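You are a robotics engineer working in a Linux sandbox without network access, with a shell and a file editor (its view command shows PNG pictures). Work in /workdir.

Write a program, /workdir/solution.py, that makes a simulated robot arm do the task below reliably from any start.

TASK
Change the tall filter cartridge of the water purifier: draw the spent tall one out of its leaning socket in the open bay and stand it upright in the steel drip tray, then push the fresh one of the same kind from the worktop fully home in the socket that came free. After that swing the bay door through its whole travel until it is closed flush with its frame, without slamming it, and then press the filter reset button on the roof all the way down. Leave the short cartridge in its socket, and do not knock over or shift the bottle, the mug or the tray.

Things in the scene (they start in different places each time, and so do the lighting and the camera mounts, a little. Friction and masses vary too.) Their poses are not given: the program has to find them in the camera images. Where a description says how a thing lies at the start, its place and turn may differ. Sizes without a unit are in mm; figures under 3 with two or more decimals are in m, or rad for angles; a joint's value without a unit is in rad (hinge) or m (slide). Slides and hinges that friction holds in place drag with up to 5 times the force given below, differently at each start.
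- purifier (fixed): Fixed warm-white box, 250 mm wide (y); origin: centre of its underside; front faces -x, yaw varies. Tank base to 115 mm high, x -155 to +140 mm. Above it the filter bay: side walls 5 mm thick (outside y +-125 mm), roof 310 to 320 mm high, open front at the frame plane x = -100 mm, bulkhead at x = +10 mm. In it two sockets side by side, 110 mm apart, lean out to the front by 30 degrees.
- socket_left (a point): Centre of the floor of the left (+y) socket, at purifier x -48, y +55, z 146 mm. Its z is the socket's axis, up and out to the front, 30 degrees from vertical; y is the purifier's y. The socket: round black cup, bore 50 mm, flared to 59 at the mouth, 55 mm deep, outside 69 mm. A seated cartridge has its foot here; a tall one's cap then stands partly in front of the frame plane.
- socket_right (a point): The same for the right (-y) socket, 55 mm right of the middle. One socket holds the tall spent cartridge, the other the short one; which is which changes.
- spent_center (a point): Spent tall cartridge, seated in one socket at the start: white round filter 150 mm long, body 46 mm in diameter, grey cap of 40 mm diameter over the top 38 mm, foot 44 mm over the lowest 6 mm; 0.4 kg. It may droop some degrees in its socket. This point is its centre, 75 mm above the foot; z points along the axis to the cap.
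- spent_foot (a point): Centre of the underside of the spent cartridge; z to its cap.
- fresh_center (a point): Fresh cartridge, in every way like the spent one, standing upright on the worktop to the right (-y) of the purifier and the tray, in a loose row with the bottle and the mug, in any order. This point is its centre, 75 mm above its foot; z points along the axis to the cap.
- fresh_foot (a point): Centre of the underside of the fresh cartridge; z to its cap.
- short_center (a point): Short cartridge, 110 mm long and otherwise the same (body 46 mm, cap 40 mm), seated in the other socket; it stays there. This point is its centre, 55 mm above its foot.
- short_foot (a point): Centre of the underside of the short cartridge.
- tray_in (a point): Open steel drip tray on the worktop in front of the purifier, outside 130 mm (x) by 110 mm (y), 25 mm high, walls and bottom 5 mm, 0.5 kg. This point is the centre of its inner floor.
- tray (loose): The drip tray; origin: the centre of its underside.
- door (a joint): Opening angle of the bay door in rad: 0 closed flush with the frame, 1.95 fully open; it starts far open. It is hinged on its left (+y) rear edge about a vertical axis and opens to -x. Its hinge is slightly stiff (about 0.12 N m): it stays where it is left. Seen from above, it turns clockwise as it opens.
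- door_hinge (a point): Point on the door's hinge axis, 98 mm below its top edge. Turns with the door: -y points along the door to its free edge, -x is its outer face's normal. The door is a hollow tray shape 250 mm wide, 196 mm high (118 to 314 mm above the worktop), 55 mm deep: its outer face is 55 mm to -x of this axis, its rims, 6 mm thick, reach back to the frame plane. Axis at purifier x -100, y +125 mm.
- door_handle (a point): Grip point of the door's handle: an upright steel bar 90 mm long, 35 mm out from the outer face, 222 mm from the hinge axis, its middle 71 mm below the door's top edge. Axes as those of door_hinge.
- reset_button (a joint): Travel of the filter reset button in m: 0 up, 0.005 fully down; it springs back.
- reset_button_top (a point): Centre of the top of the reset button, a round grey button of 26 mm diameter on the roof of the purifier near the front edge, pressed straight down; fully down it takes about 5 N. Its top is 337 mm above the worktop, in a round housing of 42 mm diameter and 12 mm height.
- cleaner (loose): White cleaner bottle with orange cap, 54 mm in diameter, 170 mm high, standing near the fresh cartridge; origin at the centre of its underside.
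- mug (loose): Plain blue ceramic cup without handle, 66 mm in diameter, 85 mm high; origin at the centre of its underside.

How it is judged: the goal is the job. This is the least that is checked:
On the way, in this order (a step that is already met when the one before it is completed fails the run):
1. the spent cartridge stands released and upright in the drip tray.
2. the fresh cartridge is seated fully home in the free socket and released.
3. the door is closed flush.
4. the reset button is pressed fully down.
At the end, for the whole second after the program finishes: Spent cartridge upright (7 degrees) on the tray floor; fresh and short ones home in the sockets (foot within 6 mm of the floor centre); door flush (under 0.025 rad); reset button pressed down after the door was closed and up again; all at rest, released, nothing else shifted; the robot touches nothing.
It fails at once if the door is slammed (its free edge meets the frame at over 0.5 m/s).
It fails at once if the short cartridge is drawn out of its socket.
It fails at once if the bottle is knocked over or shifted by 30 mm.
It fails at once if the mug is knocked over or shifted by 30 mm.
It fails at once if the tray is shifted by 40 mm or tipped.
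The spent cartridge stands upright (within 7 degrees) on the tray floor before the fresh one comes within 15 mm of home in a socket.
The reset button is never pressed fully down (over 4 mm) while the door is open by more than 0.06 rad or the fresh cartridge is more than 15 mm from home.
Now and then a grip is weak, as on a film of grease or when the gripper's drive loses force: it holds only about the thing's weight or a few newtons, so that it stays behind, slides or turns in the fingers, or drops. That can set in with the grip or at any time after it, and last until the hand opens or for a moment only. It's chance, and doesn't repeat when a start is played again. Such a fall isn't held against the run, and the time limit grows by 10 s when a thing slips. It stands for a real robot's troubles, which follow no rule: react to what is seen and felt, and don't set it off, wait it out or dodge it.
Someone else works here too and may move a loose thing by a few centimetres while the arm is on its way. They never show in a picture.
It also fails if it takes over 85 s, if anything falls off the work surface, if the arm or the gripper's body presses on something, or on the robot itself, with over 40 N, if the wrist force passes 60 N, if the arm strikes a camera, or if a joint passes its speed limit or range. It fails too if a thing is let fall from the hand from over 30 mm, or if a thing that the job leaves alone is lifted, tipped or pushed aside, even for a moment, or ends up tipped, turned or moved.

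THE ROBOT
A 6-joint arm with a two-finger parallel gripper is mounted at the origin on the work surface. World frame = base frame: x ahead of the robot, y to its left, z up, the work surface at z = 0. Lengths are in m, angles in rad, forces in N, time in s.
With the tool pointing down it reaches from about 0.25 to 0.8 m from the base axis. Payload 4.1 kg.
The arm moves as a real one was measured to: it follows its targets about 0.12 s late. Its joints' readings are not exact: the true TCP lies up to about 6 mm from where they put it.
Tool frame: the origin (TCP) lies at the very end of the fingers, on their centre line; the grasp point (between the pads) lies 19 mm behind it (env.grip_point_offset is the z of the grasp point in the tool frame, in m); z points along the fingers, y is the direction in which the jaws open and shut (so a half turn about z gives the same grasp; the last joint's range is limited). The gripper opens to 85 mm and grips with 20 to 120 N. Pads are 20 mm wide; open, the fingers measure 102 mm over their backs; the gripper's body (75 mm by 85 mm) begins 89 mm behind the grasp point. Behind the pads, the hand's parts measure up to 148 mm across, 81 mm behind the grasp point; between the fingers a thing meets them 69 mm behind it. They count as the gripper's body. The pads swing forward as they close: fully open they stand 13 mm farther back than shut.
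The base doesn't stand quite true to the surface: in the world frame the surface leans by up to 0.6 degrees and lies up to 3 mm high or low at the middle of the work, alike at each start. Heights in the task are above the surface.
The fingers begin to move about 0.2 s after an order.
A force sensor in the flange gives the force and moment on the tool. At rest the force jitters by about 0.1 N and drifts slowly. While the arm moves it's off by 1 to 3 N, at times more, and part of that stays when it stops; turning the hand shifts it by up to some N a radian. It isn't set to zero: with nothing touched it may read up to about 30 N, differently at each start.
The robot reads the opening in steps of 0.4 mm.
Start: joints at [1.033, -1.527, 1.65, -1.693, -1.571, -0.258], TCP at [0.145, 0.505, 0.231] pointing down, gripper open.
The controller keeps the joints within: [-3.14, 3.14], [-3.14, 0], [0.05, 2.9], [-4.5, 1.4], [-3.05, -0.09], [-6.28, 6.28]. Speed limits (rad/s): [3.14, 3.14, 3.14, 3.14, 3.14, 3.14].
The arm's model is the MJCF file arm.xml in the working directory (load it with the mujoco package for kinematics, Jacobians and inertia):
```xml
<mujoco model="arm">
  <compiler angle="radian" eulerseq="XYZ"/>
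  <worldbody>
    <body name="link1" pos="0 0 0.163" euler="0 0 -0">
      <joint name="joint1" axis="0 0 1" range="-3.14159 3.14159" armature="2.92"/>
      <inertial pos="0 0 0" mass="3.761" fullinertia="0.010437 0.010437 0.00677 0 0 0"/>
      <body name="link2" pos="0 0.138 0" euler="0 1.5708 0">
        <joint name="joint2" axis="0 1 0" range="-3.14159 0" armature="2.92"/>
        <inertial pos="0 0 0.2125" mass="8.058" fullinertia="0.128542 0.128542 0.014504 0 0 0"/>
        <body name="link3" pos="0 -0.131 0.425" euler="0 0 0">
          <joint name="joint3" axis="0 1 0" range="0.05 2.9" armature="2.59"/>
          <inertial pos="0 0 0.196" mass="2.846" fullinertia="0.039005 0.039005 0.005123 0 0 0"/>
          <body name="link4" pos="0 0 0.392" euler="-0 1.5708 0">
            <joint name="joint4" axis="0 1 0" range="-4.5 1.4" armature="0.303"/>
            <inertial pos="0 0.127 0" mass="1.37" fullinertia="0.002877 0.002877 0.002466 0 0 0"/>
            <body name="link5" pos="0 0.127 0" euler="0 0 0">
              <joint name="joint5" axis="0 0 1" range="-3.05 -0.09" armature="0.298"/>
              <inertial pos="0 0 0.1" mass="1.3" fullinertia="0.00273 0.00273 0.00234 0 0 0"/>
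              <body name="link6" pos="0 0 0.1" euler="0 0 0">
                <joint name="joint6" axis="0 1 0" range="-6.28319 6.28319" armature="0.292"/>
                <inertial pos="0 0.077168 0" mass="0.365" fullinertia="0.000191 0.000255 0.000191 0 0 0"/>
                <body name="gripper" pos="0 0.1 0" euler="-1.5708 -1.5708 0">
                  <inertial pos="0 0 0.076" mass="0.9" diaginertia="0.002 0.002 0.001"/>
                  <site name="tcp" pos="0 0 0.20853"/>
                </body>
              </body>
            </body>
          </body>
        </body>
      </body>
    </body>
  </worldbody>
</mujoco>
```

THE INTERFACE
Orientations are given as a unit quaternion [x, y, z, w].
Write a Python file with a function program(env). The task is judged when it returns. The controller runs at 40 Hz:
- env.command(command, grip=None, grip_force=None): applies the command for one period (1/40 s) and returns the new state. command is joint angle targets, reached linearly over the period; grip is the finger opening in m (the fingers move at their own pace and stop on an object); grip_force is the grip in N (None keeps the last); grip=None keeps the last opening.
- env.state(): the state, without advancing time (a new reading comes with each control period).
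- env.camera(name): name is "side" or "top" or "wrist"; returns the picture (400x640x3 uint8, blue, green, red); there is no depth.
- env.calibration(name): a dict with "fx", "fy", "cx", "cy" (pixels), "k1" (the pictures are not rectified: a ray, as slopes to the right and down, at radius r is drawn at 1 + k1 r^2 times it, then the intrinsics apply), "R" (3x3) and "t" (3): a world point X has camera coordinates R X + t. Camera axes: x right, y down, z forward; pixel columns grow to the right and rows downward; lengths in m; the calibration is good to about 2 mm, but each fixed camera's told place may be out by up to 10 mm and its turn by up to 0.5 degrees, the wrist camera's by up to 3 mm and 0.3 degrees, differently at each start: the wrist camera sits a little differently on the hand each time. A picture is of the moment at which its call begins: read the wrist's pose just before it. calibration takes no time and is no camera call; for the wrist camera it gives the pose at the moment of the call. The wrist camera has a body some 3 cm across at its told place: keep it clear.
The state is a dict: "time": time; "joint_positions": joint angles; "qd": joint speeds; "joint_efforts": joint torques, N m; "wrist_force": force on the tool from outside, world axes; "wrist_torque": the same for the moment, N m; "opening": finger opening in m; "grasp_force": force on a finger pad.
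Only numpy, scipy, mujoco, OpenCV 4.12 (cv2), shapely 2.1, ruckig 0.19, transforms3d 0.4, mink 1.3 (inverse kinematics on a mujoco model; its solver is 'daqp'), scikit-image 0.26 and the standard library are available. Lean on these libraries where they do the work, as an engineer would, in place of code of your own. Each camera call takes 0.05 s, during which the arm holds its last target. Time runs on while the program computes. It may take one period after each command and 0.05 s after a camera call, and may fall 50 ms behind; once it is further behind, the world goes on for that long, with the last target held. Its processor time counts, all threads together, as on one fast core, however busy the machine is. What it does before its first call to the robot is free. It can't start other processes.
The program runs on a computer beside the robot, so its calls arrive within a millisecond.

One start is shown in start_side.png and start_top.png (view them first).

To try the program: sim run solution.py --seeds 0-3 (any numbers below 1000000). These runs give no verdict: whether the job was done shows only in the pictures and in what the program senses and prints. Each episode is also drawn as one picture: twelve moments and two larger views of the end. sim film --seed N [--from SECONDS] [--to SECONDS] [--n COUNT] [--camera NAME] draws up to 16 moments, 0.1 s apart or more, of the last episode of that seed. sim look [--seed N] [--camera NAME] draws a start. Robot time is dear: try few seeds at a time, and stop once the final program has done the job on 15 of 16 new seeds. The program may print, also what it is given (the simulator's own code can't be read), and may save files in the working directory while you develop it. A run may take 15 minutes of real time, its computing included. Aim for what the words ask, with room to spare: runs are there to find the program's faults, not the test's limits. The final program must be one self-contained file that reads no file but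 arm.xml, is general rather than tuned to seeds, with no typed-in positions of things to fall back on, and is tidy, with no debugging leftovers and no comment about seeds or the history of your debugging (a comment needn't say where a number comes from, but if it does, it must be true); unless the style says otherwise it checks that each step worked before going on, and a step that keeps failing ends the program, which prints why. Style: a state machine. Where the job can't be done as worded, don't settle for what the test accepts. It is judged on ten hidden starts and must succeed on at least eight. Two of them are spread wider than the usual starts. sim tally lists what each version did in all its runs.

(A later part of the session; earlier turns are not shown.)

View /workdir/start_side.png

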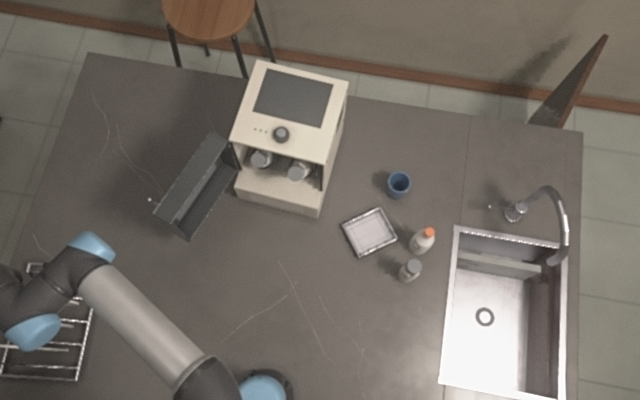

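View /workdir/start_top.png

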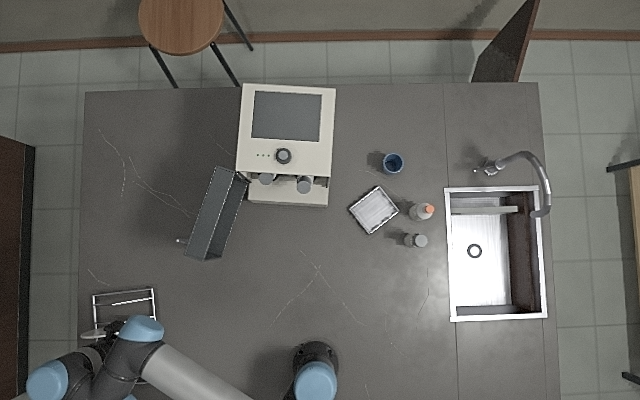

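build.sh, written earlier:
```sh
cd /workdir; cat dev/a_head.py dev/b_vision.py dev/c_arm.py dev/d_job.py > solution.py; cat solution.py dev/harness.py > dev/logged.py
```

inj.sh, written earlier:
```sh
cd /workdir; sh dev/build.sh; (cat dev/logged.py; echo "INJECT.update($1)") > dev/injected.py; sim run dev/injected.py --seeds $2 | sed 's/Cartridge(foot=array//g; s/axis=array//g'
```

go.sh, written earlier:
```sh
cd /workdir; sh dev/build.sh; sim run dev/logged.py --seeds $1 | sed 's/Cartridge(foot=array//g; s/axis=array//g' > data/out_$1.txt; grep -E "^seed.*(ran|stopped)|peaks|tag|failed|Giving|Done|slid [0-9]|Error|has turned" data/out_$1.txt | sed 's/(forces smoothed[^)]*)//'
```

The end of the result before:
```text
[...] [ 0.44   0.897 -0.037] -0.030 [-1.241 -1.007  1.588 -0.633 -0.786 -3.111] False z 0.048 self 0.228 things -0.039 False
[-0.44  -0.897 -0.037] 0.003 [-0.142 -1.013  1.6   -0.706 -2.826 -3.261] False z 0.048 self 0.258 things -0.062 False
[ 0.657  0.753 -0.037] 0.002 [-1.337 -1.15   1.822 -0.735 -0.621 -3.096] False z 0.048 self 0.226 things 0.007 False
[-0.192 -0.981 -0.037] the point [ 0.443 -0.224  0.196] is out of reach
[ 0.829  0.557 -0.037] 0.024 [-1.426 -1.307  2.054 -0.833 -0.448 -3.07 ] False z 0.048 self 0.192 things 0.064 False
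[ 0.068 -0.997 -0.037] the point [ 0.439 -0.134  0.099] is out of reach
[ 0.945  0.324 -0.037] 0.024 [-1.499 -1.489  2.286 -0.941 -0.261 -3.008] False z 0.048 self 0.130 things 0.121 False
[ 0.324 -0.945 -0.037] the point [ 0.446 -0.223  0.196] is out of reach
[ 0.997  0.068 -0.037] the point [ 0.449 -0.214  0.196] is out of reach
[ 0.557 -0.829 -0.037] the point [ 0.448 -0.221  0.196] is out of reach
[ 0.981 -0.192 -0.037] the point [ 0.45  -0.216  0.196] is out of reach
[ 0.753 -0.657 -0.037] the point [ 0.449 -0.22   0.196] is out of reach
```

```bash
cd /workdir && ls . dev && cat dev/build.sh dev/go.sh dev/inj.sh dev/harness.py && cat dev/a_head.py dev/c_arm.py
```

```bash
cd /workdir && cat dev/d_job.py
```

```bash
cd /workdir && cat dev/b_vision.py; cat dev/p3.py dev/p2.py
```

```text
.:
arm.xml
data
dev
pics
solution.py
start_side.png
start_top.png

dev:
a_head.py
b_vision.py
build.sh
c_arm.py
core.py
d_job.py
d_job_v0.py
ed.py
fake.py
go.sh
harness.py
inj.sh
injected.py
lib.py
logged.py
p1.py
p2.py
p3.py
probe0.py
probe1.py
probe2.py
t0.py
t1.py
t10.py
t11.py
t12.py
t13.py
t2.py
t3.py
t4.py
t5.py
t6.py
t7.py
t8.py
t9.py
tr.py
vis.py
cd /workdir; cat dev/a_head.py dev/b_vision.py dev/c_arm.py dev/d_job.py > solution.py; cat solution.py dev/harness.py > dev/logged.py
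cd /workdir; sh dev/build.sh; sim run dev/logged.py --seeds $1 | sed 's/Cartridge(foot=array//g; s/axis=array//g' > data/out_$1.txt; grep -E "^seed.*(ran|stopped)|peaks|tag|failed|Giving|Done|slid [0-9]|Error|has turned" data/out_$1.txt | sed 's/(forces smoothed[^)]*)//'
cd /workdir; sh dev/build.sh; (cat dev/logged.py; echo "INJECT.update($1)") > dev/injected.py; sim run dev/injected.py --seeds $2 | sed 's/Cartridge(foot=array//g; s/axis=array//g'


# ---- development harness (not part of the solution)
import pickle as _pickle, traceback as _tb
_program = program
INJECT = {}
class _Env:
    def __init__(s, env):
        s.env, s.log, s.pics, s.k, s.g = env, [], [], {}, None
    def state(s): return s.env.state()
    def command(s, q, **k):
        s.g = k.get('grip', s.g)
        if s.log:
            last = s.log[-1][2]; on = last['grasp_force'] > 40 and last['opening'] > 0.025
            if on and s.g == 0 and not s.on: s.n += 1; s.t0 = last['time']; s.on = True
            if s.g != 0: s.on = False
            if s.inj and s.n == s.inj[0]:
                t = last['time'] - s.t0 - s.inj[1]
                if t >= s.inj[3]: k = dict(k, grip=s.g); s.inj = None
                elif t >= 0:
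                    if not s.said: print('%5.1f s  ** injected' % last['time'], s.inj); s.said = True
                    k = dict(k, grip=s.inj[2])
        st = s.env.command(q, **k); s.log.append((np.array(q), s.g, st)); return st
    def calibration(s, n):
        s.k[n] = s.env.calibration(n); return s.k[n]
    def camera(s, n):
        st = s.env.state(); im = s.env.camera(n); s.pics.append((s.k[n], im, n, st)); return im
def program(env):
    np.set_printoptions(precision=4, suppress=True, linewidth=200, legacy='1.25')
    e = _Env(env)
    tag = '%05d' % (abs(env.calibration('top')['t'][0] * 1e7) % 1e5)
    print('tag', tag); e.inj = INJECT.get(tag); e.n = 0; e.on = e.said = False
    try: _program(e)
    except Exception: print(_tb.format_exc())
    _pickle.dump((e.log, e.pics), open(f'data/r_{tag}.pkl', 'wb'))
"""Change the tall filter cartridge of the water purifier, close the bay door and press reset.

Things are found by fitting their outlines to the camera images: roughly with the two fixed
cameras, then closely with the wrist camera. The job itself is the state machine in class Job.
Lengths are in m, angles in rad, forces in N. A pose is a 4x4 matrix.
"""
import copy
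import itertools
from collections import Counter
from dataclasses import dataclass
from enum import Enum, auto

import cv2
import mink
import mujoco
import numpy as np
import ruckig
import shapely
from scipy.optimize import least_squares
from scipy.spatial.transform import Rotation

cv2.setNumThreads(1)

PERIOD = 0.025
X, Y, Z = np.eye(3)

# Purifier, in its own frame.
HALF_WIDTH = 0.125
TANK_FRONT, TANK_TOP, PLINTH = -0.155, 0.115, 0.011
SEAL_Y = 0.117                                        # inner edge of the black seals on the frame
FRAME_X, BACK_X = -0.100, 0.140
CEILING, ROOF = 0.310, 0.320
PANEL_X, PANEL_HALF_WIDTH = (-0.010, 0.120), 0.090    # dark panel on the roof
BUTTON_TOP = np.array([-0.052, 0.0, 0.337])
BUTTON_RADIUS, HOUSING_RADIUS, BUTTON_TRAVEL = 0.013, 0.021, 0.005
SOCKET_FLOOR = np.array([-0.048, 0.055, 0.146])
SOCKET_LEAN, SOCKET_DEPTH = np.radians(30), 0.055
SOCKET_PIVOT = 0.023                                  # a drooping cartridge crosses the axis at this height
HINGE = np.array([FRAME_X, HALF_WIDTH, 0.0])
DOOR_WIDTH, DOOR_DEPTH, DOOR_TOP, DOOR_BOTTOM = 0.250, 0.055, 0.314, 0.118

# Loose things.
TALL, SHORT, CAP_LENGTH = 0.150, 0.110, 0.038
BODY_RADIUS, CAP_RADIUS = 0.023, 0.020
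SEAM = 0.026                                          # lower edge of the dark line around the body
TRAY_HALF, TRAY_HEIGHT, TRAY_WALL = np.array([0.065, 0.055]), 0.025, 0.005
BOTTLE_RADIUS, BOTTLE_HEIGHT = 0.027, 0.170
MUG_RADIUS, MUG_HEIGHT = 0.033, 0.085

# Gripper.
GRASP_POINT = np.array([0.0, 0.0, -0.019])
PAD_HALF_WIDTH = 0.011
FULLY_OPEN, AROUND_BODY, AROUND_CAP = 0.085, 0.072, 0.064
EMPTY = 0.025                                         # below this opening the fingers hold no cartridge
GRIP_FORCE = 70.0
GRIP_HEIGHT = 0.117                                   # of the fingertips above the foot, in a grip on the cap
WEIGHT = 4.0                                          # of a cartridge

# Motion: speeds in m/s, and in rad/s for joints and the door.
CRUISE, CARRY, NEAR, GUARDED, CREEP = 0.45, 0.35, 0.08, 0.025, 0.012
JOINT_SPEED, DOOR_SPEED = 2.2, 0.8
ABOVE_PURIFIER = 0.375                                # fingertip height that clears the door and the button

# Checks. The quality of a fit is the share of the outline that lies on edges in the picture.
FAINT_FIT, GOOD_FIT, SURE_FIT = 0.30, 0.39, 0.50
TRIES = 4                                             # failures of one step that end the job


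# ---------------------------------------------------------------------------- geometry

def pose(position=(0, 0, 0), rotation=None):
    result = np.eye(4)
    result[:3, 3] = position
    if rotation is not None:
        result[:3, :3] = rotation
    return result


def turn(rotvec):
    return Rotation.from_rotvec(rotvec).as_matrix()


def nudge(params):
    """Pose from three shifts and a rotation vector."""
    return pose(params[:3], turn(params[3:6]))


def apply(frame, points):
    return np.asarray(points) @ frame[:3, :3].T + frame[:3, 3]


def shifted(frame, offset):
    return pose(frame[:3, 3] + offset, frame[:3, :3])


def dot(a, b):
    return (a * b).sum(-1, keepdims=True)


def unit(vector):
    return vector / np.maximum(np.sqrt(dot(vector, vector)), 1e-12)


def angle_between(a, b):
    return np.arccos(np.clip(unit(a) @ unit(b), -1, 1))


def heading(angle):
    return np.stack([np.cos(angle), np.sin(angle), np.zeros_like(angle)], -1)


def grid(*axes):
    return np.stack(np.meshgrid(*axes, indexing="ij"), -1)


def square(centre, reach, step):
    """A level grid of points about a centre."""
    offsets = np.arange(-reach, reach + step / 2, step)
    return centre + grid(offsets, offsets, [0.0])[:, :, 0]


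def level_distance(a, b):
    return np.linalg.norm((a - b)[..., :2], axis=-1)


def rotation_between(start, goal):
    return Rotation.from_matrix(goal[:3, :3] @ start[:3, :3].T).as_rotvec()


def socket_pose(purifier, side):
    """Floor of the left (side 1) or right (side -1) socket, with z along its axis."""
    return purifier @ pose(SOCKET_FLOOR * [1, side, 1], turn(-SOCKET_LEAN * Y))


def door_pose(purifier, angle):
    return purifier @ pose(HINGE, turn(-angle * Z))


def tool_pose(position, yaw, lean=0.0):
    """Fingers down, leaning away from the wrist camera by 'lean'; the camera is on the side opposite 'yaw'."""
    return pose(position, turn(yaw * Z) @ turn(-lean * Y) @ np.diag([-1.0, 1.0, -1.0]))


def yaw_of(vector):
    return np.arctan2(vector[1], vector[0])


@dataclass
class Cartridge:
    foot: np.ndarray
    axis: np.ndarray

    def at(self, height):
        return self.foot + height * self.axis

    def moved(self, frame):
        return Cartridge(apply(frame, self.foot), frame[:3, :3] @ self.axis)

    @property
    def tilt(self):
        return angle_between(self.axis, Z)


def grip_pose(cartridge, jaw, height=GRIP_HEIGHT, slant=0.0):
    """The tool on a cartridge, jaws along 'jaw': in line with it over the cap, or slanted across its body."""
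    x = unit(np.cross(cartridge.axis, jaw))
    in_line = np.column_stack([x, np.cross(x, cartridge.axis), -cartridge.axis])
    beyond = 0.008 if slant else 0.0
    return pose(cartridge.at(height), in_line @ turn(-slant * Y)) @ pose(beyond * Z)


def backed(tool, distance):
    return tool @ pose(-distance * Z)


# ---------------------------------------------------------------------------- the arm

class Trouble(Exception):
    """A step did not work."""


class Slipped(Trouble):
    """The cartridge is no longer in the fingers."""


def camera_pose(calibration):
    return np.linalg.inv(pose(calibration["t"], np.array(calibration["R"])))


def timing(length, speed, acceleration):
    """Share of a path covered after each control period, from rest to rest."""
    request = ruckig.InputParameter(1)
    request.target_position, request.max_velocity = [max(length, 1e-5)], [speed]
    request.max_acceleration, request.max_jerk = [acceleration], [8 * acceleration]
    trajectory = ruckig.Trajectory(1)
    ruckig.Ruckig(1).calculate(request, trajectory)
    times = np.minimum(np.arange(PERIOD, trajectory.duration + PERIOD, PERIOD), trajectory.duration)
    return np.array([trajectory.at_time(t)[0][0] for t in times]) / max(length, 1e-5)


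def poses_between(start, goal, shares):
    shift, rotvec = goal[:3, 3] - start[:3, 3], rotation_between(start, goal)
    return [pose(start[:3, 3] + share * shift, turn(share * rotvec) @ start[:3, :3]) for share in shares]


# Spheres that cover the arm: link, centre in its frame, radius. The first six belong to the shoulder end.
ARM_SPHERES = [("link1", (0, 0, -0.1), 0.085), ("link1", (0, 0, 0), 0.085), ("link2", (0, 0, 0), 0.085),
               ("link2", (0, 0, 0.12), 0.065), ("link2", (0, 0, 0.22), 0.065), ("link2", (0, 0, 0.32), 0.065),
               ("link3", (0, 0.13, 0), 0.08), ("link3", (0, 0, 0), 0.08), ("link3", (0, 0, 0.11), 0.055),
               ("link3", (0, 0, 0.2), 0.05), ("link3", (0, 0, 0.29), 0.05), ("link4", (0, -0.01, 0), 0.062),
               ("link4", (0, 0.06, 0), 0.05), ("link5", (0, 0, -0.02), 0.062), ("link5", (0, 0, 0.045), 0.05),
               ("link6", (0, -0.02, 0), 0.06), ("link6", (0, 0.05, 0), 0.05)]


class Arm:
    def __init__(self, env):
        self.env = env
        model = mujoco.MjModel.from_xml_path("arm.xml")
        self.kinematics = mink.Configuration(model)
        self.task = mink.FrameTask("tcp", "site", position_cost=1.0, orientation_cost=0.3, lm_damping=1e-3)
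        self.limits = [mink.ConfigurationLimit(model, min_distance_from_limits=0.03)]
        self.state = env.state()
        self.joints = np.array(self.state["joint_positions"])
        self.target = self.forward(self.joints)
        self.usual_force = self.force
        self.camera = apply(np.linalg.inv(self.target), camera_pose(env.calibration("wrist"))[:3, 3])
        self.held = None                    # the cartridge in the fingers, in the tool frame

    @property
    def tool(self):
        return self.forward(self.state["joint_positions"])

    @property
    def force(self):
        return np.array(self.state["wrist_force"])

    @property
    def opening(self):
        return self.state["opening"]

    def forward(self, joints):
        self.kinematics.update(joints)
        return self.kinematics.get_transform_frame_to_world("tcp", "site").as_matrix()

    def inverse(self, target, joints):
        self.kinematics.update(joints)
        self.task.set_target(mink.SE3.from_matrix(target))
        for _ in range(25):
            if np.abs(self.task.compute_error(self.kinematics)).max() < 5e-5:
                return self.kinematics.q.copy()
            change = mink.solve_ik(self.kinematics, [self.task], 1.0, "daqp", 1e-6, limits=self.limits)
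            self.kinematics.integrate_inplace(change / max(1, np.abs(change).max() / 0.4), 1.0)
        raise Trouble(f"the point {target[:3, 3].round(3)} is out of reach")

    def solve(self, target, near):
        """Joints for a pose anywhere, with the last joint turned as little as possible from 'near'."""
        wrist = apply(target, -0.3 * Z)
        seeds = [np.array([yaw_of(wrist) - 0.3, -1.5, 1.9, -2.0, -1.57, roll]) for roll in np.arange(-3, 3.1)]
        seed = min(seeds, key=lambda q: np.linalg.norm(rotation_between(self.forward(q), target)))
        joints = self.inverse(target, seed)
        rolls = joints[5] + 2 * np.pi * np.array([-1, 0, 1])
        joints[5] = min(rolls[np.abs(rolls) < 5.6], key=lambda roll: abs(roll - near[5]))
        return joints

    def hand_spheres(self, tool, opening):
        """Rows of centre and radius that cover the hand and what it holds; the first four are its body."""
        rows = [(0, 0, -0.135, 0.05), (0, 0, -0.185, 0.05), (*self.camera, 0.025), (0, 0, -0.1, 0.03)]
        for hand in (1, -1):
            rows += [(0, hand * (opening / 2 + out), -back, radius) for out, back, radius in
                     ((0.003, 0.014, 0.012), (0.004, 0.036, 0.013), (0.008, 0.062, 0.017))]
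            rows.append((0, hand * 0.05, -0.1, 0.026))
        if self.held is not None:
            rows += [(*self.held.at(height), BODY_RADIUS + 0.003) for height in (0.015, 0.05, 0.085, 0.13)]
        rows = np.array(rows)
        rows[:, :3] = apply(tool, rows[:, :3])
        return rows

    def arm_spheres(self, joints):
        self.kinematics.update(joints)
        bodies = self.kinematics.data.body
        return np.array([(*(bodies(link).xpos + bodies(link).xmat.reshape(3, 3) @ centre), radius)
                         for link, centre, radius in ARM_SPHERES])

    def step(self, **gripper):
        self.state = self.env.command(self.joints, **gripper)
        self.usual_force = 0.95 * self.usual_force + 0.05 * self.force
        if self.held is not None and self.opening < EMPTY:
            self.held = None
            raise Slipped("the cartridge slipped out of the fingers")

    def aim(self, target):
        self.joints, self.target = self.inverse(target, self.joints), target
        self.step()

    def wait(self, seconds):
        for _ in range(round(seconds / PERIOD)):
            self.step()

    def settle(self):
        for _ in range(20):
            self.step()
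            if np.abs(self.state["qd"]).max() < 0.01:
                break

    def zero_force(self):
        """The force reading with the arm at rest."""
        self.settle()
        readings = []
        for _ in range(3):
            self.step()
            readings.append(self.force)
        return np.mean(readings, 0)

    def joints_along(self, targets, joints):
        path = [joints]
        for target in targets:
            path.append(self.inverse(target, path[-1]))
        return np.array(path)

    def leg(self, joints, goal, speed):
        """The joint path to a pose along a straight line, or directly to a set of joints; and its length."""
        start, end = self.forward(joints), goal if goal.ndim == 2 else self.forward(goal)
        angle = np.linalg.norm(rotation_between(start, end)) if goal.ndim == 2 else np.abs(goal - joints).max()
        length = max(np.linalg.norm(end[:3, 3] - start[:3, 3]), 0.22 * angle, 1e-5)
        shares = timing(length, speed, np.clip(3 * speed, 0.5, 1.2))
        if goal.ndim == 2:
            return self.joints_along(poses_between(start, goal, shares), joints), shares * length
        return joints + np.append(0, shares)[:, None] * (goal - joints), shares * length

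    def blended(self, goals, speed, blend):
        """The joint path through the goals; each leg begins when 'blend' is left of the one before."""
        path, begin = self.joints[None], 0
        for goal in goals:
            leg, covered = self.leg(path[-1], goal, speed)
            path = np.pad(path, ((0, max(begin + len(leg) - len(path), 0)), (0, 0)), "edge")
            path = path + np.pad(leg - leg[0], ((begin, len(path) - begin - len(leg)), (0, 0)), "edge")
            begin += max(np.searchsorted(covered, covered[-1] - blend), len(covered) // 2)
        return path

    def follow(self, plan, speed, bump):
        """Run along plan(speed) -> joint path, more slowly if a joint would be too fast."""
        path = plan(speed)
        while (excess := np.abs(np.diff(path, axis=0)).max() / PERIOD / JOINT_SPEED) > 1:
            speed *= 0.9 / excess
            path = plan(speed)
        for i in range(1, len(path)):
            self.joints, self.target = path[i], self.forward(path[i])
            try:
                self.step()
            except Slipped:
                self.brake(path[i:])
                raise
            if np.linalg.norm(self.force - self.usual_force) > bump:
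                self.back_up(path[:i + 1])
                raise Trouble(f"the hand bumped into something at {self.tool[:3, 3].round(3)}")

    def replay(self, path, indices):
        for index in indices:
            self.joints = np.array([np.interp(index, np.arange(len(path)), q) for q in np.transpose(path)])
            self.target = self.forward(self.joints)
            self.step()

    def brake(self, rest):
        """Come to a stop along the rest of the path."""
        self.replay(rest, np.cumsum(np.linspace(1, 0, 10)))

    def back_up(self, travelled):
        """Go back along the path, to some way before where the arm was when it felt the bump."""
        self.replay(travelled, len(travelled) - 1 - np.cumsum(np.linspace(1.5, 0, 22)))

    def move(self, *goals, speed=CRUISE, blend=0.03, bump=20.0):
        self.follow(lambda v: self.blended(goals, v, blend), speed, bump)

    def feel(self, direction, distance, speed, limit, zero=None, give=0.0):
        """Advance until something resists with 'limit', giving way sideways by 'give' in m/s per N.

        speed(travel) is the speed after that much travel. Returns whether the limit was met.
        """
        zero = self.zero_force() if zero is None else zero
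        travel = pace = 0.0
        while travel < distance:
            force = self.force - zero
            resistance = -force @ direction
            if resistance > limit or np.linalg.norm(force) > limit + 20:
                self.aim(pose(self.tool[:3, 3], self.target[:3, :3]))
                return True
            sideways = force + resistance * direction
            sideways = unit(sideways) * np.clip(give * (np.linalg.norm(sideways) - 1.5), 0, 0.012)
            pace = min(pace + 0.4 * PERIOD, speed(travel) / (1 + max(np.linalg.norm(force) - 3, 0) / 5))
            travel += pace * PERIOD
            self.aim(shifted(self.target, (pace * direction + sideways) * PERIOD))
        return False

    def set_fingers(self, opening):
        """Order an opening without waiting for it."""
        self.held = None
        self.step(grip=opening, grip_force=GRIP_FORCE)

    def work_fingers(self, opening):
        """Order an opening and wait until the fingers have stopped."""
        self.set_fingers(opening)
        self.wait(0.25)
        history = []
        while len(history) < 60 and (len(history) < 5 or np.ptp(history[-5:]) > 0.0005):
            self.step()
            history.append(self.opening)

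    def look(self, name="wrist"):
        if name == "wrist":
            self.settle()
        tool, calibration = self.tool, self.env.calibration(name)
        view = View(self.env.camera(name), calibration, camera_pose(calibration))
        if name == "wrist":
            hide_fingers(view, tool, self.opening)
        return view
```

```text

# ---------------------------------------------------------------------------- what is where

class Scene:
    """The things as last seen. Ground points carry the height of the worktop."""

    def __init__(self, purifier, side, door):
        self.purifier, self.side, self.door = purifier, side, door
        self.level = purifier[2, 3]
        self.tray = self.bottle = self.mug = None
        self.other = None                   # foot of the upright cartridge that is not being handled

    @property
    def socket(self):
        return socket_pose(self.purifier, self.side)

    def ground(self, step):
        """A grid over the worktop in front and to the right of the purifier, and the same in its frame."""
        x, y = self.purifier[:2, 3]
        points = grid(x + np.arange(-0.52, 0.15, step), y + np.arange(-0.72, 0.25, step), [self.level])[:, :, 0]
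        return points, apply(np.linalg.inv(self.purifier), points)

    def map_worktop(self, views):
        """Find the tray, the bottle and the mug with the fixed cameras."""
        ground, local = self.ground(0.004)
        right = local[..., 1] < -HALF_WIDTH - 0.025
        front = (local[..., 0] < TANK_FRONT - 0.04) & (local[..., 1] < 0.06)
        self.tray, quality = find_tray(views, ground, np.radians(np.arange(0, 180, 6)), right | front)
        require(quality > FAINT_FIT, "the tray was not found")
        self.bottle, _ = find_bottle(views, ground, right)
        self.mug, _ = find_mug(views, ground, right)

    def update_bottle(self, view):
        """Follow the bottle, the one thing tall enough to meet the fingers, if a view from above shows it."""
        bottle, strength = find_bottle([view], square(self.bottle, 0.06, 0.003))
        if strength > 0.45 and angle_between(view.frame[:3, 2], -Z) < 0.6:
            self.bottle = bottle

    def update_tray(self, view):
        """Follow the tray in a wrist picture; returns whether it is seen."""
        tray, quality = find_tray([view], square(self.tray[:3, 3], 0.07, 0.002), np.radians(np.arange(0, 180, 4)))
        if quality > FAINT_FIT:
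            self.tray = tray
        return quality > FAINT_FIT

    def vacant(self, points):
        """Those points on which a cartridge could stand beside the other things."""
        others = [thing for thing in (self.bottle, self.mug, self.other) if thing is not None]
        return points[np.all([level_distance(points, thing) > 0.042 for thing in others], 0)]

    def in_tray(self, point, margin=0.0):
        return np.all(np.abs(apply(np.linalg.inv(self.tray), point)[..., :2]) < TRAY_HALF - margin, -1)

    def obstacles(self):
        """Footprints with their heights."""
        def box(frame, x0, x1, y0, y1):
            return shapely.Polygon(apply(frame, [(x0, y0, 0), (x1, y0, 0), (x1, y1, 0), (x0, y1, 0)])[:, :2])

        door, (x, y), w = door_pose(self.purifier, self.door), TRAY_HALF - TRAY_WALL / 2, HALF_WIDTH
        things = [(box(self.purifier, TANK_FRONT, BACK_X, -w, w), TANK_TOP),
                  (box(self.purifier, FRAME_X - 0.022, FRAME_X, -0.08, 0.08), 0.255),
                  (box(self.purifier, FRAME_X, BACK_X, -w, w), BUTTON_TOP[2]),
                  (box(door, -DOOR_DEPTH, 0, -DOOR_WIDTH, 0) | box(door, -0.1, 0, -0.23, -0.21), DOOR_TOP),
                  (box(self.tray, -x, x, -y, y).exterior.buffer(TRAY_WALL / 2), TRAY_HEIGHT),
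                  (shapely.Point(self.bottle[:2]).buffer(BOTTLE_RADIUS), BOTTLE_HEIGHT),
                  (shapely.Point(self.mug[:2]).buffer(MUG_RADIUS), MUG_HEIGHT)]
        if self.other is not None:
            things.append((shapely.Point(self.other[:2]).buffer(BODY_RADIUS), TALL + TRAY_WALL))
        return things

    def clearance(self, spheres):
        """The least gap between these spheres and any thing."""
        points = shapely.points(spheres[:, :2])
        return min((np.hypot(shapely.distance(footprint, points), np.maximum(spheres[:, 2] - self.level - height, 0))
                    - spheres[:, 3]).min() for footprint, height in self.obstacles())


# ---------------------------------------------------------------------------- the job

def require(condition, problem):
    if not condition:
        raise Trouble(problem)


def slowing(distance, fast, slow=CREEP):
    """A speed that falls from fast to slow as the travel comes up to distance."""
    return lambda travel: np.clip(np.sqrt(max(0.3 * (distance - travel), 0)), slow, fast)


def gap_between(spheres, others):
    """The least gap between two sets of spheres, over a series of moments."""
    distances = np.linalg.norm(spheres[:, :, None, :3] - others[:, None, :, :3], axis=-1)
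    return (distances - spheres[:, :, None, 3] - others[:, None, :, 3]).min()


def at_height(tool, height):
    return shifted(tool, max(height - tool[2, 3], 0) * Z)


class State(Enum):
    SURVEY = auto()
    GRIP_SEATED = auto()
    DRAW_OUT = auto()
    SET_DOWN = auto()
    GRIP_STANDING = auto()
    INSERT = auto()
    CHECK_HOME = auto()
    CLOSE_DOOR = auto()
    PRESS_RESET = auto()
    LOOK_NEARBY = auto()                    # this and the next two recover a cartridge that got away
    SEARCH = auto()
    GRIP_LYING = auto()
    DONE = auto()


# Where to go on when a step has failed with the hand empty. Otherwise the step is tried again.
AFTER_FAILURE = {State.GRIP_SEATED: State.LOOK_NEARBY, State.DRAW_OUT: State.LOOK_NEARBY,
                 State.SET_DOWN: State.LOOK_NEARBY, State.GRIP_STANDING: State.LOOK_NEARBY,
                 State.INSERT: State.LOOK_NEARBY, State.CHECK_HOME: State.SEARCH,
                 State.GRIP_LYING: State.SEARCH, State.LOOK_NEARBY: State.SEARCH}


class Job:
    """Each state is the method of the same name: it returns the next state, or raises Trouble."""

    def __init__(self, env):
        self.arm = Arm(env)
        self.parked = at_height(self.arm.target, ABOVE_PURIFIER)
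        self.scene = None
        self.fixed_views = []               # the fixed cameras' pictures of the start
        self.front_view = None              # the wrist camera's picture of the open bay
        self.spent_in_tray = False          # until then the spent cartridge is handled, then the fresh one
        self.cartridge = None               # the one being handled, where it last rested
        self.free_force = None              # force reading just before the last grip

    def run(self):
        state, failures = State.SURVEY, Counter()
        while state is not State.DONE:
            self.report(state.name)
            try:
                state = getattr(self, state.name.lower())()
            except Trouble as trouble:
                failures[state] += 1
                self.report(f"{state.name} failed: {trouble}")
                if failures[state] >= TRIES:
                    self.report(f"Giving up: {state.name} failed {TRIES} times, last because {trouble}.")
                    return
                if self.arm.held is None:
                    state = AFTER_FAILURE.get(state, state)
                elif state not in (State.DRAW_OUT, State.INSERT):
                    state = State.SET_DOWN
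        self.report("Done: cartridge changed, door closed, reset pressed.")

    def report(self, text):
        print(f"{self.arm.state['time']:5.1f} s  {text}")

    # ------------------------------------------------------------------------ moves

    def is_clear(self, path, hand_gap, arm_gap=0.012):
        """Whether, at all these joints, the robot keeps these gaps to things, and clear of itself and the worktop."""
        arm = self.arm
        links = np.array([arm.arm_spheres(joints) for joints in path])
        hands = np.array([arm.hand_spheres(arm.forward(joints), arm.opening) for joints in path])
        outer = np.concatenate([links[:, 11:], hands[:, :4]], 1)
        return ((outer[..., 2] - outer[..., 3]).min() > self.scene.level + 0.015
                and gap_between(np.concatenate([links[:, 11:], hands], 1), links[:, :6]) > 0.005
                and gap_between(hands, links[:, 8:12]) > 0.005
                and self.scene.clearance(links[:, 3:].reshape(-1, 4)) > arm_gap
                and self.scene.clearance(hands.reshape(-1, 4)) > hand_gap)

    def route_to(self, goal, *onward):
        """The lowest way to goal, up, across and down, that keeps clear of things; None if there is none.

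        onward: the poses that the hand will go through afterwards, which have to be possible too.
        """
        arm, start = self.arm, self.arm.target
        corner = apply(self.scene.purifier, (TANK_FRONT - 0.09, -HALF_WIDTH - 0.09, 0.0))
        lowest = max(start[2, 3], goal[2, 3])
        try:
            end = arm.solve(goal, arm.joints)
            if not self.is_clear(arm.joints_along(onward, end), 0.0):
                return None
            for height in lowest + np.array([0.0, 0.025, 0.05, 0.08, 0.12, 0.16, 0.21, 0.27]):
                up, over = at_height(start, height), at_height(goal, height)
                rise = arm.joints_along(poses_between(start, up, (0.5, 1.0)), arm.joints)
                sink = arm.joints_along(poses_between(goal, over, (0.5, 1.0)), end)
                if not self.is_clear(sink, 0.0):
                    return None
                before, after = (level_distance(tool[:3, 3], corner) for tool in (up, over))
                between = rise[-1] + (sink[-1] - rise[-1]) * before / (before + after)
                for stops in ([], [pose([*corner[:2], height], arm.forward(between)[:3, :3])]):
                    across = [rise[-1], *(arm.inverse(stop, between) for stop in stops), sink[-1]]
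                    path = np.vstack([np.linspace(a, b, 2 + int(np.abs(b - a).max() / 0.08))
                                      for a, b in zip(across, across[1:])])
                    if self.is_clear(path, 0.025):
                        return [up, *across[1:], goal]
        except Trouble:
            pass
        return None

    def travel(self, *plans):
        """Each plan is a goal and the poses after it. Go to the first goal that works, and return its index."""
        for index, plan in enumerate(plans):
            route = self.route_to(*plan)
            if route is not None:
                self.arm.move(*route, speed=CRUISE if self.arm.held is None else CARRY, blend=0.025)
                return index
        raise Trouble(f"there is no clear way to {plans[0][0][:3, 3].round(3)}")

    def approach(self, options, opening, plan_of):
        """Travel by the plan of the first option that leaves the hand room at its second pose; return the option."""
        plans = [plan_of(option) for option in options]
        gaps = [self.scene.clearance(self.arm.hand_spheres(plan[1], opening)) for plan in plans]
        order = [i for i in sorted(range(len(plans)), key=lambda i: -min(gaps[i], 0.035)) if gaps[i] > 0.002]
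        require(order, "there is no room for the hand")
        return options[order[self.travel(*(plans[i] for i in order))]]

    def jaw_directions(self, point):
        """Level directions for the jaws at this point, first those that keep the camera towards the base."""
        return heading(yaw_of(point) + np.pi / 2 + np.radians(sorted(range(-165, 180, 15), key=abs)))

    def holding_pose(self, wanted, jaw):
        """The tool pose that brings the held cartridge to the wanted one."""
        return grip_pose(wanted, jaw) @ np.linalg.inv(grip_pose(self.arm.held, Y))

    def bay_lookout(self, y):
        return self.scene.purifier @ tool_pose((-0.22, y, 0.29), 0.0, np.radians(40))

    def in_bay(self):
        x, y, z = apply(np.linalg.inv(self.scene.purifier), self.arm.target[:3, 3])
        return -0.19 < x < FRAME_X + 0.03 and abs(y) < 0.1 and 0.2 < z < 0.35

    def leave_bay(self):
        """With the hand at the socket, go up along its axis until all is clear of it, then out to the front."""
        arm, scene = self.arm, self.scene
        if self.in_bay():
            lowest = arm.target[:3, 3] - TALL * scene.socket[:3, 2] if arm.held is None else arm.held.moved(arm.target).foot
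            height = apply(np.linalg.inv(scene.socket), lowest)[2]
            rise = max((0.025 if arm.held is None else SOCKET_DEPTH + 0.015) - height, 0)
            clear = shifted(arm.target, rise * scene.socket[:3, 2])
            arm.move(clear, shifted(clear, -(0.06 if arm.held is None else 0.11) * scene.purifier[:3, 0]),
                     speed=CARRY, blend=0.005)

    def close_fingers(self):
        arm = self.arm
        self.free_force = arm.zero_force()
        arm.work_fingers(0.0)
        self.debug(f"opening {arm.opening:.4f} force {arm.state['grasp_force']:.1f}")
        require(EMPTY < arm.opening < 2 * BODY_RADIUS + 0.004, "the fingers did not close on the cartridge")
        require(arm.state["grasp_force"] > 0.4 * GRIP_FORCE, "the grip has no force")
        arm.held = self.cartridge.moved(np.linalg.inv(arm.tool))

    def look_at_held(self):
        """Measure how the cartridge sits in the fingers. Returns the picture, its slide and its turn."""
        arm = self.arm
        view = arm.look()
        tool, before = arm.tool, arm.held
        found, quality = find_held(view, tool, before.moved(tool))
        arm.held = found.moved(np.linalg.inv(tool))
        view.hide(cartridge_outline(found.foot, found.axis, view.eye)[:, :3])
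        slide = np.linalg.norm(arm.held.foot - GRASP_POINT) - np.linalg.norm(before.foot - GRASP_POINT)
        self.debug(f"held {arm.held} q {quality:.2f} slide {slide:.4f}")
        return view, slide, angle_between(arm.held.axis, before.axis)

    def grip_has_slipped(self):
        _, slide, turned = self.look_at_held()
        slipped = slide > 0.008 or turned > 0.12 or self.arm.state["grasp_force"] < 0.4 * GRIP_FORCE
        if slipped:
            self.report(f"the cartridge slid {slide * 1000:.0f} mm and turned {np.degrees(turned):.0f} degrees")
        return slipped

    def lift_off(self, opening):
        """Lift the cartridge a little and see that it comes along; if not, put it back and open to 'opening'."""
        arm = self.arm
        arm.move(shifted(arm.target, 0.02 * Z), speed=NEAR)
        if self.grip_has_slipped():
            gap = arm.held.moved(arm.target).at(TALL / 2)[2] - self.cartridge.at(TALL / 2)[2]
            arm.feel(-Z, gap + 0.003, lambda _: GUARDED, WEIGHT + 1)
            arm.work_fingers(opening)
            raise Slipped("the grip was weak, so the cartridge was put back")

    def lower_until_touch(self, foot):
        """Lower the held cartridge to stand at this point; returns how much higher than that it stopped."""
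        arm = self.arm
        gap = arm.held.moved(arm.target).foot[2] - foot[2]
        touched = arm.feel(-Z, gap + 0.02, slowing(gap - 0.010, GUARDED), WEIGHT + 1)
        require(touched, "the cartridge did not touch down")
        return arm.held.moved(arm.tool).foot[2] - foot[2]

    def push_home(self, zero=None):
        """Push the held cartridge down the socket; returns how far short of the floor it stopped."""
< truncated lines 292-381 >
...)
                raise Slipped("the grip was weak, so the cartridge was put back")
        return State.SET_DOWN

    def aim_at_socket(self, height):
        socket = self.scene.socket
        self.arm.move(self.holding_pose(Cartridge(apply(socket, height * Z), socket[:3, 2]), socket[:3, 1]),
                      speed=NEAR, bump=10)

    def place_in_tray(self):
        """The middle of the tray's floor, or as near to it as the swing of the door allows."""
        scene = self.scene
        away = (scene.tray[:3, 3] - apply(scene.purifier, HINGE)) * [1, 1, 0]
        lacking = np.hypot(DOOR_WIDTH, DOOR_DEPTH) + BODY_RADIUS + 0.015 - np.linalg.norm(away)
        return apply(scene.tray, TRAY_WALL * Z) + np.clip(lacking, 0, 0.02) * unit(away)

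    def places_on_worktop(self):
        """Spots in front of the purifier with room to stand a cartridge and grip it again, the best first."""
        scene = self.scene
        spots = apply(scene.purifier, grid(np.arange(-0.31, -0.19, 0.035), np.arange(-0.26, 0.03, 0.04), [0.0]))
        spots = spots.reshape(-1, 3) * [1, 1, 0] + scene.level * Z
        spots = spots[~scene.in_tray(spots)]
        room = np.array([min(scene.clearance(np.array([[*spot, 0.0]])), 0.07) for spot in spots])
        return spots[np.argsort(0.01 * level_distance(spots, self.arm.target[:3, 3]) - room)[:6]]

    def set_down(self):
        """Stand the held cartridge upright: the spent one in the tray, the fresh one on the worktop."""
        arm, scene = self.arm, self.scene

        def plan(option):
            standing = self.holding_pose(Cartridge(option[0], Z), option[1])
            return shifted(standing, 0.1 * Z), standing, backed(standing, 0.09)

        self.leave_bay()
        places = self.places_on_worktop() if self.spent_in_tray else [self.place_in_tray()]
        options = [(place, jaw) for place in places for jaw in self.jaw_directions(place)]
        foot, jaw = self.approach(options, AROUND_BODY, plan)
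        for _ in range(4):
            view, _, turned = self.look_at_held()
            last = foot
            if not self.spent_in_tray:
                scene.update_bottle(view)
                hidden = angle_between(arm.held.axis, -Z) > 0.5     # a slanted hand may not see it
                require(scene.update_tray(view) or hidden, "the tray is not seen under the hand")
                self.debug(f"tray {scene.tray[:3, 3]}")
                foot = self.place_in_tray()
            low = arm.held.moved(arm.target).foot[2] < foot[2] + 0.05
            if low and level_distance(foot, last) < 0.012 and turned < 0.05:
                break
            arm.move(self.holding_pose(Cartridge(foot + 0.034 * Z, Z), jaw), speed=CARRY)
        high = self.lower_until_touch(foot)
        self.debug(f"touch {high:.4f}")
        if high < 0.014:
            scene.level = foot[2] + high - (0.0 if self.spent_in_tray else TRAY_WALL)
        elif not self.spent_in_tray:
            scene.update_tray(self.look_at_held()[0])
            require(scene.in_tray(arm.held.moved(arm.tool).foot, BODY_RADIUS + TRAY_WALL),
                    "the cartridge came down on the tray's rim")
        self.let_go(AROUND_CAP if angle_between(arm.held.axis, -Z) < 0.5 else AROUND_BODY)
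        arm.move(backed(arm.target, 0.09), speed=CARRY)
        self.spot_standing(0.02)
        return self.after_standing()

    def after_standing(self):
        """Once the spent cartridge stands in the tray it is the fresh one's turn."""
        scene = self.scene
        if not self.spent_in_tray and scene.in_tray(self.cartridge.foot, BODY_RADIUS - 0.002):
            self.spent_in_tray = True
            fresh, scene.other = scene.other, self.cartridge.foot
            self.cartridge = Cartridge(fresh * [1, 1, 0] + scene.level * Z, Z)
        return State.GRIP_STANDING

    def grip_standing(self):
        arm = self.arm
        arm.set_fingers(AROUND_CAP)

        def plan(jaw):
            return backed(grip_pose(self.cartridge, jaw), 0.09), grip_pose(self.cartridge, jaw)

        jaw = self.approach(self.jaw_directions(self.cartridge.foot), AROUND_CAP, plan)
        self.spot_standing(0.075)
        for _ in range(5):
            if self.scene.clearance(arm.hand_spheres(grip_pose(self.cartridge, jaw), AROUND_CAP)) < 0.012:
                jaw = self.approach(self.jaw_directions(self.cartridge.foot), AROUND_CAP, plan)
            arm.move(backed(grip_pose(self.cartridge, jaw), 0.045), speed=CARRY, bump=10)
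            if self.spot_standing(0.06) < 0.005:
                break
            arm.move(backed(arm.target, 0.03), speed=CARRY)
        else:
            raise Trouble("the cartridge keeps moving")
        arm.move(grip_pose(self.cartridge, jaw), speed=NEAR, bump=8)
        require(self.spot_standing(0.04) < 0.006, "the cartridge is not between the fingers")
        self.close_fingers()
        self.lift_off(AROUND_CAP)
        return State.INSERT if self.spent_in_tray else State.SET_DOWN

    def insert(self):
        arm, scene = self.arm, self.scene
        self.leave_bay()
        socket, outward = scene.socket, -scene.purifier[:3, 0]
        ready = self.holding_pose(Cartridge(apply(socket, (SOCKET_DEPTH + 0.02) * Z), socket[:3, 2]), socket[:3, 1])
        self.travel([shifted(ready, 0.11 * outward)])
        arm.move(shifted(ready, 0.045 * outward), speed=CARRY)
        view, _, _ = self.look_at_held()
        if angle_between(arm.held.axis, -Z) > 0.2:
            self.report("the cartridge has turned in the fingers and needs a new grip")
            arm.move(shifted(arm.target, 0.065 * outward), speed=CARRY)
            return State.SET_DOWN
        scene.purifier, _ = fit_pose([view, self.front_view], FRONT_OUTLINE, scene.purifier, FRONT_SPREAD)
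        self.aim_at_socket(SOCKET_DEPTH + 0.013)
        short = self.push_home()
        require(short < 0.035, f"the cartridge stopped {short * 1000:.0f} mm short of home")
        self.let_go(AROUND_CAP)
        return State.CHECK_HOME

    def look_in_socket(self):
        """Find the handled cartridge in the socket; returns its height over the floor, or None if it is not there."""
        scene = self.scene
        self.leave_bay()
        lookout = self.bay_lookout(scene.side * 0.045)
        if np.linalg.norm(lookout[:3, 3] - self.arm.target[:3, 3]) < 0.07:
            self.arm.move(lookout)
        else:
            self.travel([lookout])
        view = self.arm.look()
        found, quality = find_seated([view], scene.socket, np.arange(0, 0.045, 0.004))
        self.debug(f"socket {found.moved(np.linalg.inv(scene.socket))} q {quality:.2f}")
        if quality < SURE_FIT:
            return None
        self.cartridge = found
        return apply(np.linalg.inv(scene.socket), found.foot)[2]

    def check_home(self):
        arm, scene = self.arm, self.scene
        height = self.look_in_socket()
        require(height is not None, "the fresh cartridge is not seen in the socket")
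        if height > 0.012:
            arm.work_fingers(0.0)
            arm.move(backed(grip_pose(self.cartridge, scene.purifier[:3, 1], TALL), 0.012), speed=NEAR)
            stopped = arm.feel(-self.cartridge.axis, height + 0.025, lambda _: CREEP, 18)
            short = apply(np.linalg.inv(scene.socket), arm.tool[:3, 3])[2] - TALL
            self.leave_bay()
            arm.set_fingers(AROUND_CAP)
            require(stopped and abs(short) < 0.009, "the fresh cartridge does not go home")
        return State.CLOSE_DOOR

    def look_at_roof(self):
        self.arm.move(self.scene.purifier @ tool_pose(BUTTON_TOP + [0.0, 0.0, 0.055], 0.0, np.radians(6)))
        return self.arm.look()

    def close_door(self):
        """Push the door shut with the side of the closed fingertips, riding along with its outer face."""
        arm, scene = self.arm, self.scene
        contact = np.array([-DOOR_DEPTH - PAD_HALF_WIDTH - 0.002, -0.165, DOOR_TOP - 0.025])

        def pusher(angle):
            return door_pose(scene.purifier, angle) @ tool_pose(contact, 0.0)

        def swing(speed):
            angles = start + (end - start) * timing(start - end, speed, 1.0)
            return arm.joints_along(map(pusher, angles), arm.joints)

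        arm.set_fingers(0.0)
        arm.move(at_height(arm.target, ABOVE_PURIFIER), at_height(pusher(scene.door + 0.2), ABOVE_PURIFIER))
        angle, quality = find_door([arm.look()], scene.purifier, scene.door + np.arange(-0.2, 0.4, 0.005))
        self.debug(f"door {scene.door:.3f} {angle:.3f} q {quality:.2f}")
        start, end = max(angle, scene.door) + 0.15, 0.05
        arm.move(at_height(pusher(start), ABOVE_PURIFIER), at_height(pusher(start), DOOR_TOP + 0.015), blend=0.005)
        arm.move(pusher(start), speed=NEAR, bump=8)
        try:
            arm.follow(swing, DOOR_SPEED, 15)
            onward = unit(pusher(0.0)[:3, 3] - pusher(end)[:3, 3])
            stopped = arm.feel(onward, 0.02, lambda _: CREEP, 10)
        finally:
            x, y, _ = apply(np.linalg.inv(door_pose(scene.purifier, 0.0)), arm.tool[:3, 3])
            scene.door = yaw_of(contact) - np.arctan2(y, x)
            clear = arm.target @ pose(0.015 * X)
            arm.move(clear, at_height(clear, ABOVE_PURIFIER), speed=CARRY, blend=0.008)
        require(stopped and scene.door < 0.04, f"the door stopped {scene.door:.3f} rad short of its frame")
        self.debug(f"stopped {stopped} felt {scene.door:.3f}")
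        scene.door = find_door_ajar(self.look_at_roof(), scene.purifier)
        self.debug(f"ajar {scene.door:.3f}")
        require(scene.door < 0.017, f"the door is ajar by {scene.door:.3f} rad")
        return State.PRESS_RESET

    def press_reset(self):
        arm, yaw = self.arm, yaw_of(self.scene.purifier[:3, 0])
        button, quality = find_button(self.look_at_roof(), self.scene.purifier)
        self.debug(f"button {apply(np.linalg.inv(self.scene.purifier), button)} q {quality:.2f}")
        require(quality > FAINT_FIT, "the reset button was not found")
        arm.move(tool_pose(button + 0.03 * Z, yaw), speed=CARRY)
        arm.move(tool_pose(button + 0.011 * Z, yaw), speed=NEAR, bump=10)
        zero = arm.zero_force()
        touched = arm.feel(-Z, 0.025, lambda _: CREEP, 1.5, zero)
        first = arm.tool[2, 3]
        stopped = touched and arm.feel(-Z, 0.012, lambda _: 0.008, 12, zero)
        stroke = first - arm.tool[2, 3]
        arm.wait(0.2)
        arm.move(backed(arm.target, 0.06), speed=CARRY)
        arm.settle()
        self.debug(f"touch {first - button[2]:.4f} stroke {stroke:.4f}")
        require(stopped and stroke > 0.6 * BUTTON_TRAVEL, "the button did not go down to its stop")
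        return State.DONE

    def look_nearby(self):
        """After a failed grip or a slip: is the cartridge in the socket, or upright under the hand?"""
        arm, scene = self.arm, self.scene
        arm.work_fingers(FULLY_OPEN if arm.opening > AROUND_CAP + 0.002 else AROUND_CAP)
        if self.in_bay():
            require(self.look_in_socket() is not None, "the cartridge is not in the socket")
            return State.CHECK_HOME if self.spent_in_tray else State.GRIP_SEATED
        below = arm.target[:3, 3] * [1, 1, 0] + scene.level * Z
        arm.move(at_height(arm.target, TALL + 0.07), speed=CARRY)
        self.cartridge = Cartridge(below + TRAY_WALL * Z * scene.in_tray(below), Z)
        self.spot_standing(0.06)
        return self.after_standing()

    def search(self):
        """Clear the view, look for what has changed on the worktop, and check it from close up."""
        arm, scene = self.arm, self.scene
        self.leave_bay()
        arm.set_fingers(FULLY_OPEN)
        self.travel([self.parked])
        arm.settle()
        views = [arm.look("top"), arm.look("side")]
        for view, earlier in zip(views, self.fixed_views):
            view.frame = earlier.frame
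        scene.map_worktop(views)
        ground, local = scene.ground(0.006)
        beside = np.abs(local[..., 1]) > HALF_WIDTH
        ledge = ~beside & (local[..., 0] > TANK_FRONT)
        rests = (ground + ledge[..., None] * TANK_TOP * Z)[beside | (local[..., 0] < FRAME_X)]
        guesses = search_dropped(self.fixed_views, views, scene.vacant(rests))
        self.debug(f"guesses {guesses}")
        require(sum(score > 0.42 and guess.tilt > 0.5 for guess, score in guesses) < 2,
                "both cartridges have fallen over and cannot be told apart")
        guesses = [guess for guess, score in guesses if score > 0.3]
        if self.spent_in_tray:
            guesses += self.fresh_candidates(views)[:2]
        for guess in guesses:
            self.cartridge = guess
            try:
                return self.inspect_guess()
            except Trouble as trouble:
                self.report(str(trouble))
        if self.look_in_socket() is not None:
            return State.CHECK_HOME if self.spent_in_tray else State.GRIP_SEATED
        raise Trouble("the cartridge is nowhere to be seen")

    def inspect_guess(self):
        upright, centre = self.cartridge.tilt < 0.5, self.cartridge.at(TALL / 2)
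        self.travel(*([tool_pose(centre + rise * Z, yaw_of(centre) + swing)]
                      for rise in (0.14, 0.22, 0.34) for swing in (0.0, 0.8, -0.8)))
        if upright:
            self.spot_standing(0.04)
            return self.after_standing()
        self.spot_lying()
        return State.GRIP_LYING

    def spot_lying(self):
        view, last = self.arm.look(), self.cartridge
        self.scene.update_bottle(view)
        self.cartridge, quality = find_lying([view], last)
        self.debug(f"lying {self.cartridge} q {quality:.2f}")
        require(quality > SURE_FIT, "no lying cartridge is seen there")
        return np.linalg.norm(self.cartridge.at(TALL / 2) - last.at(TALL / 2))

    def grip_lying(self):
        """Grip the body with the hand slanted towards the cap, so that it can then be stood on its foot."""
        arm = self.arm

        def grip(option):
            height, slant = option
            return grip_pose(self.cartridge, np.sign(slant) * unit(np.cross(Z, self.cartridge.axis)), height, slant)

        # A negative slant puts the camera on the cap's side, so that it is on top when the cartridge stands.
        options = [(height, np.radians(slant)) for height in (0.092, 0.128, 0.072)
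                   for slant in (45, -45, 60, -60, -75, -88)]
        arm.set_fingers(AROUND_BODY)
        option = self.approach(options, AROUND_BODY, lambda option: (shifted(grip(option), 0.09 * Z), grip(option)))
        for _ in range(4):
            arm.move(shifted(grip(option), 0.045 * Z), speed=CARRY, bump=10)
            if self.spot_lying() < 0.006:
                break
        arm.move(shifted(grip(option), 0.012 * Z), speed=NEAR, bump=8)
        arm.feel(-Z, 0.012, lambda _: GUARDED, 4)
        self.close_fingers()
        self.lift_off(AROUND_BODY)
        return State.SET_DOWN


def program(env):
    Job(env).run()
```

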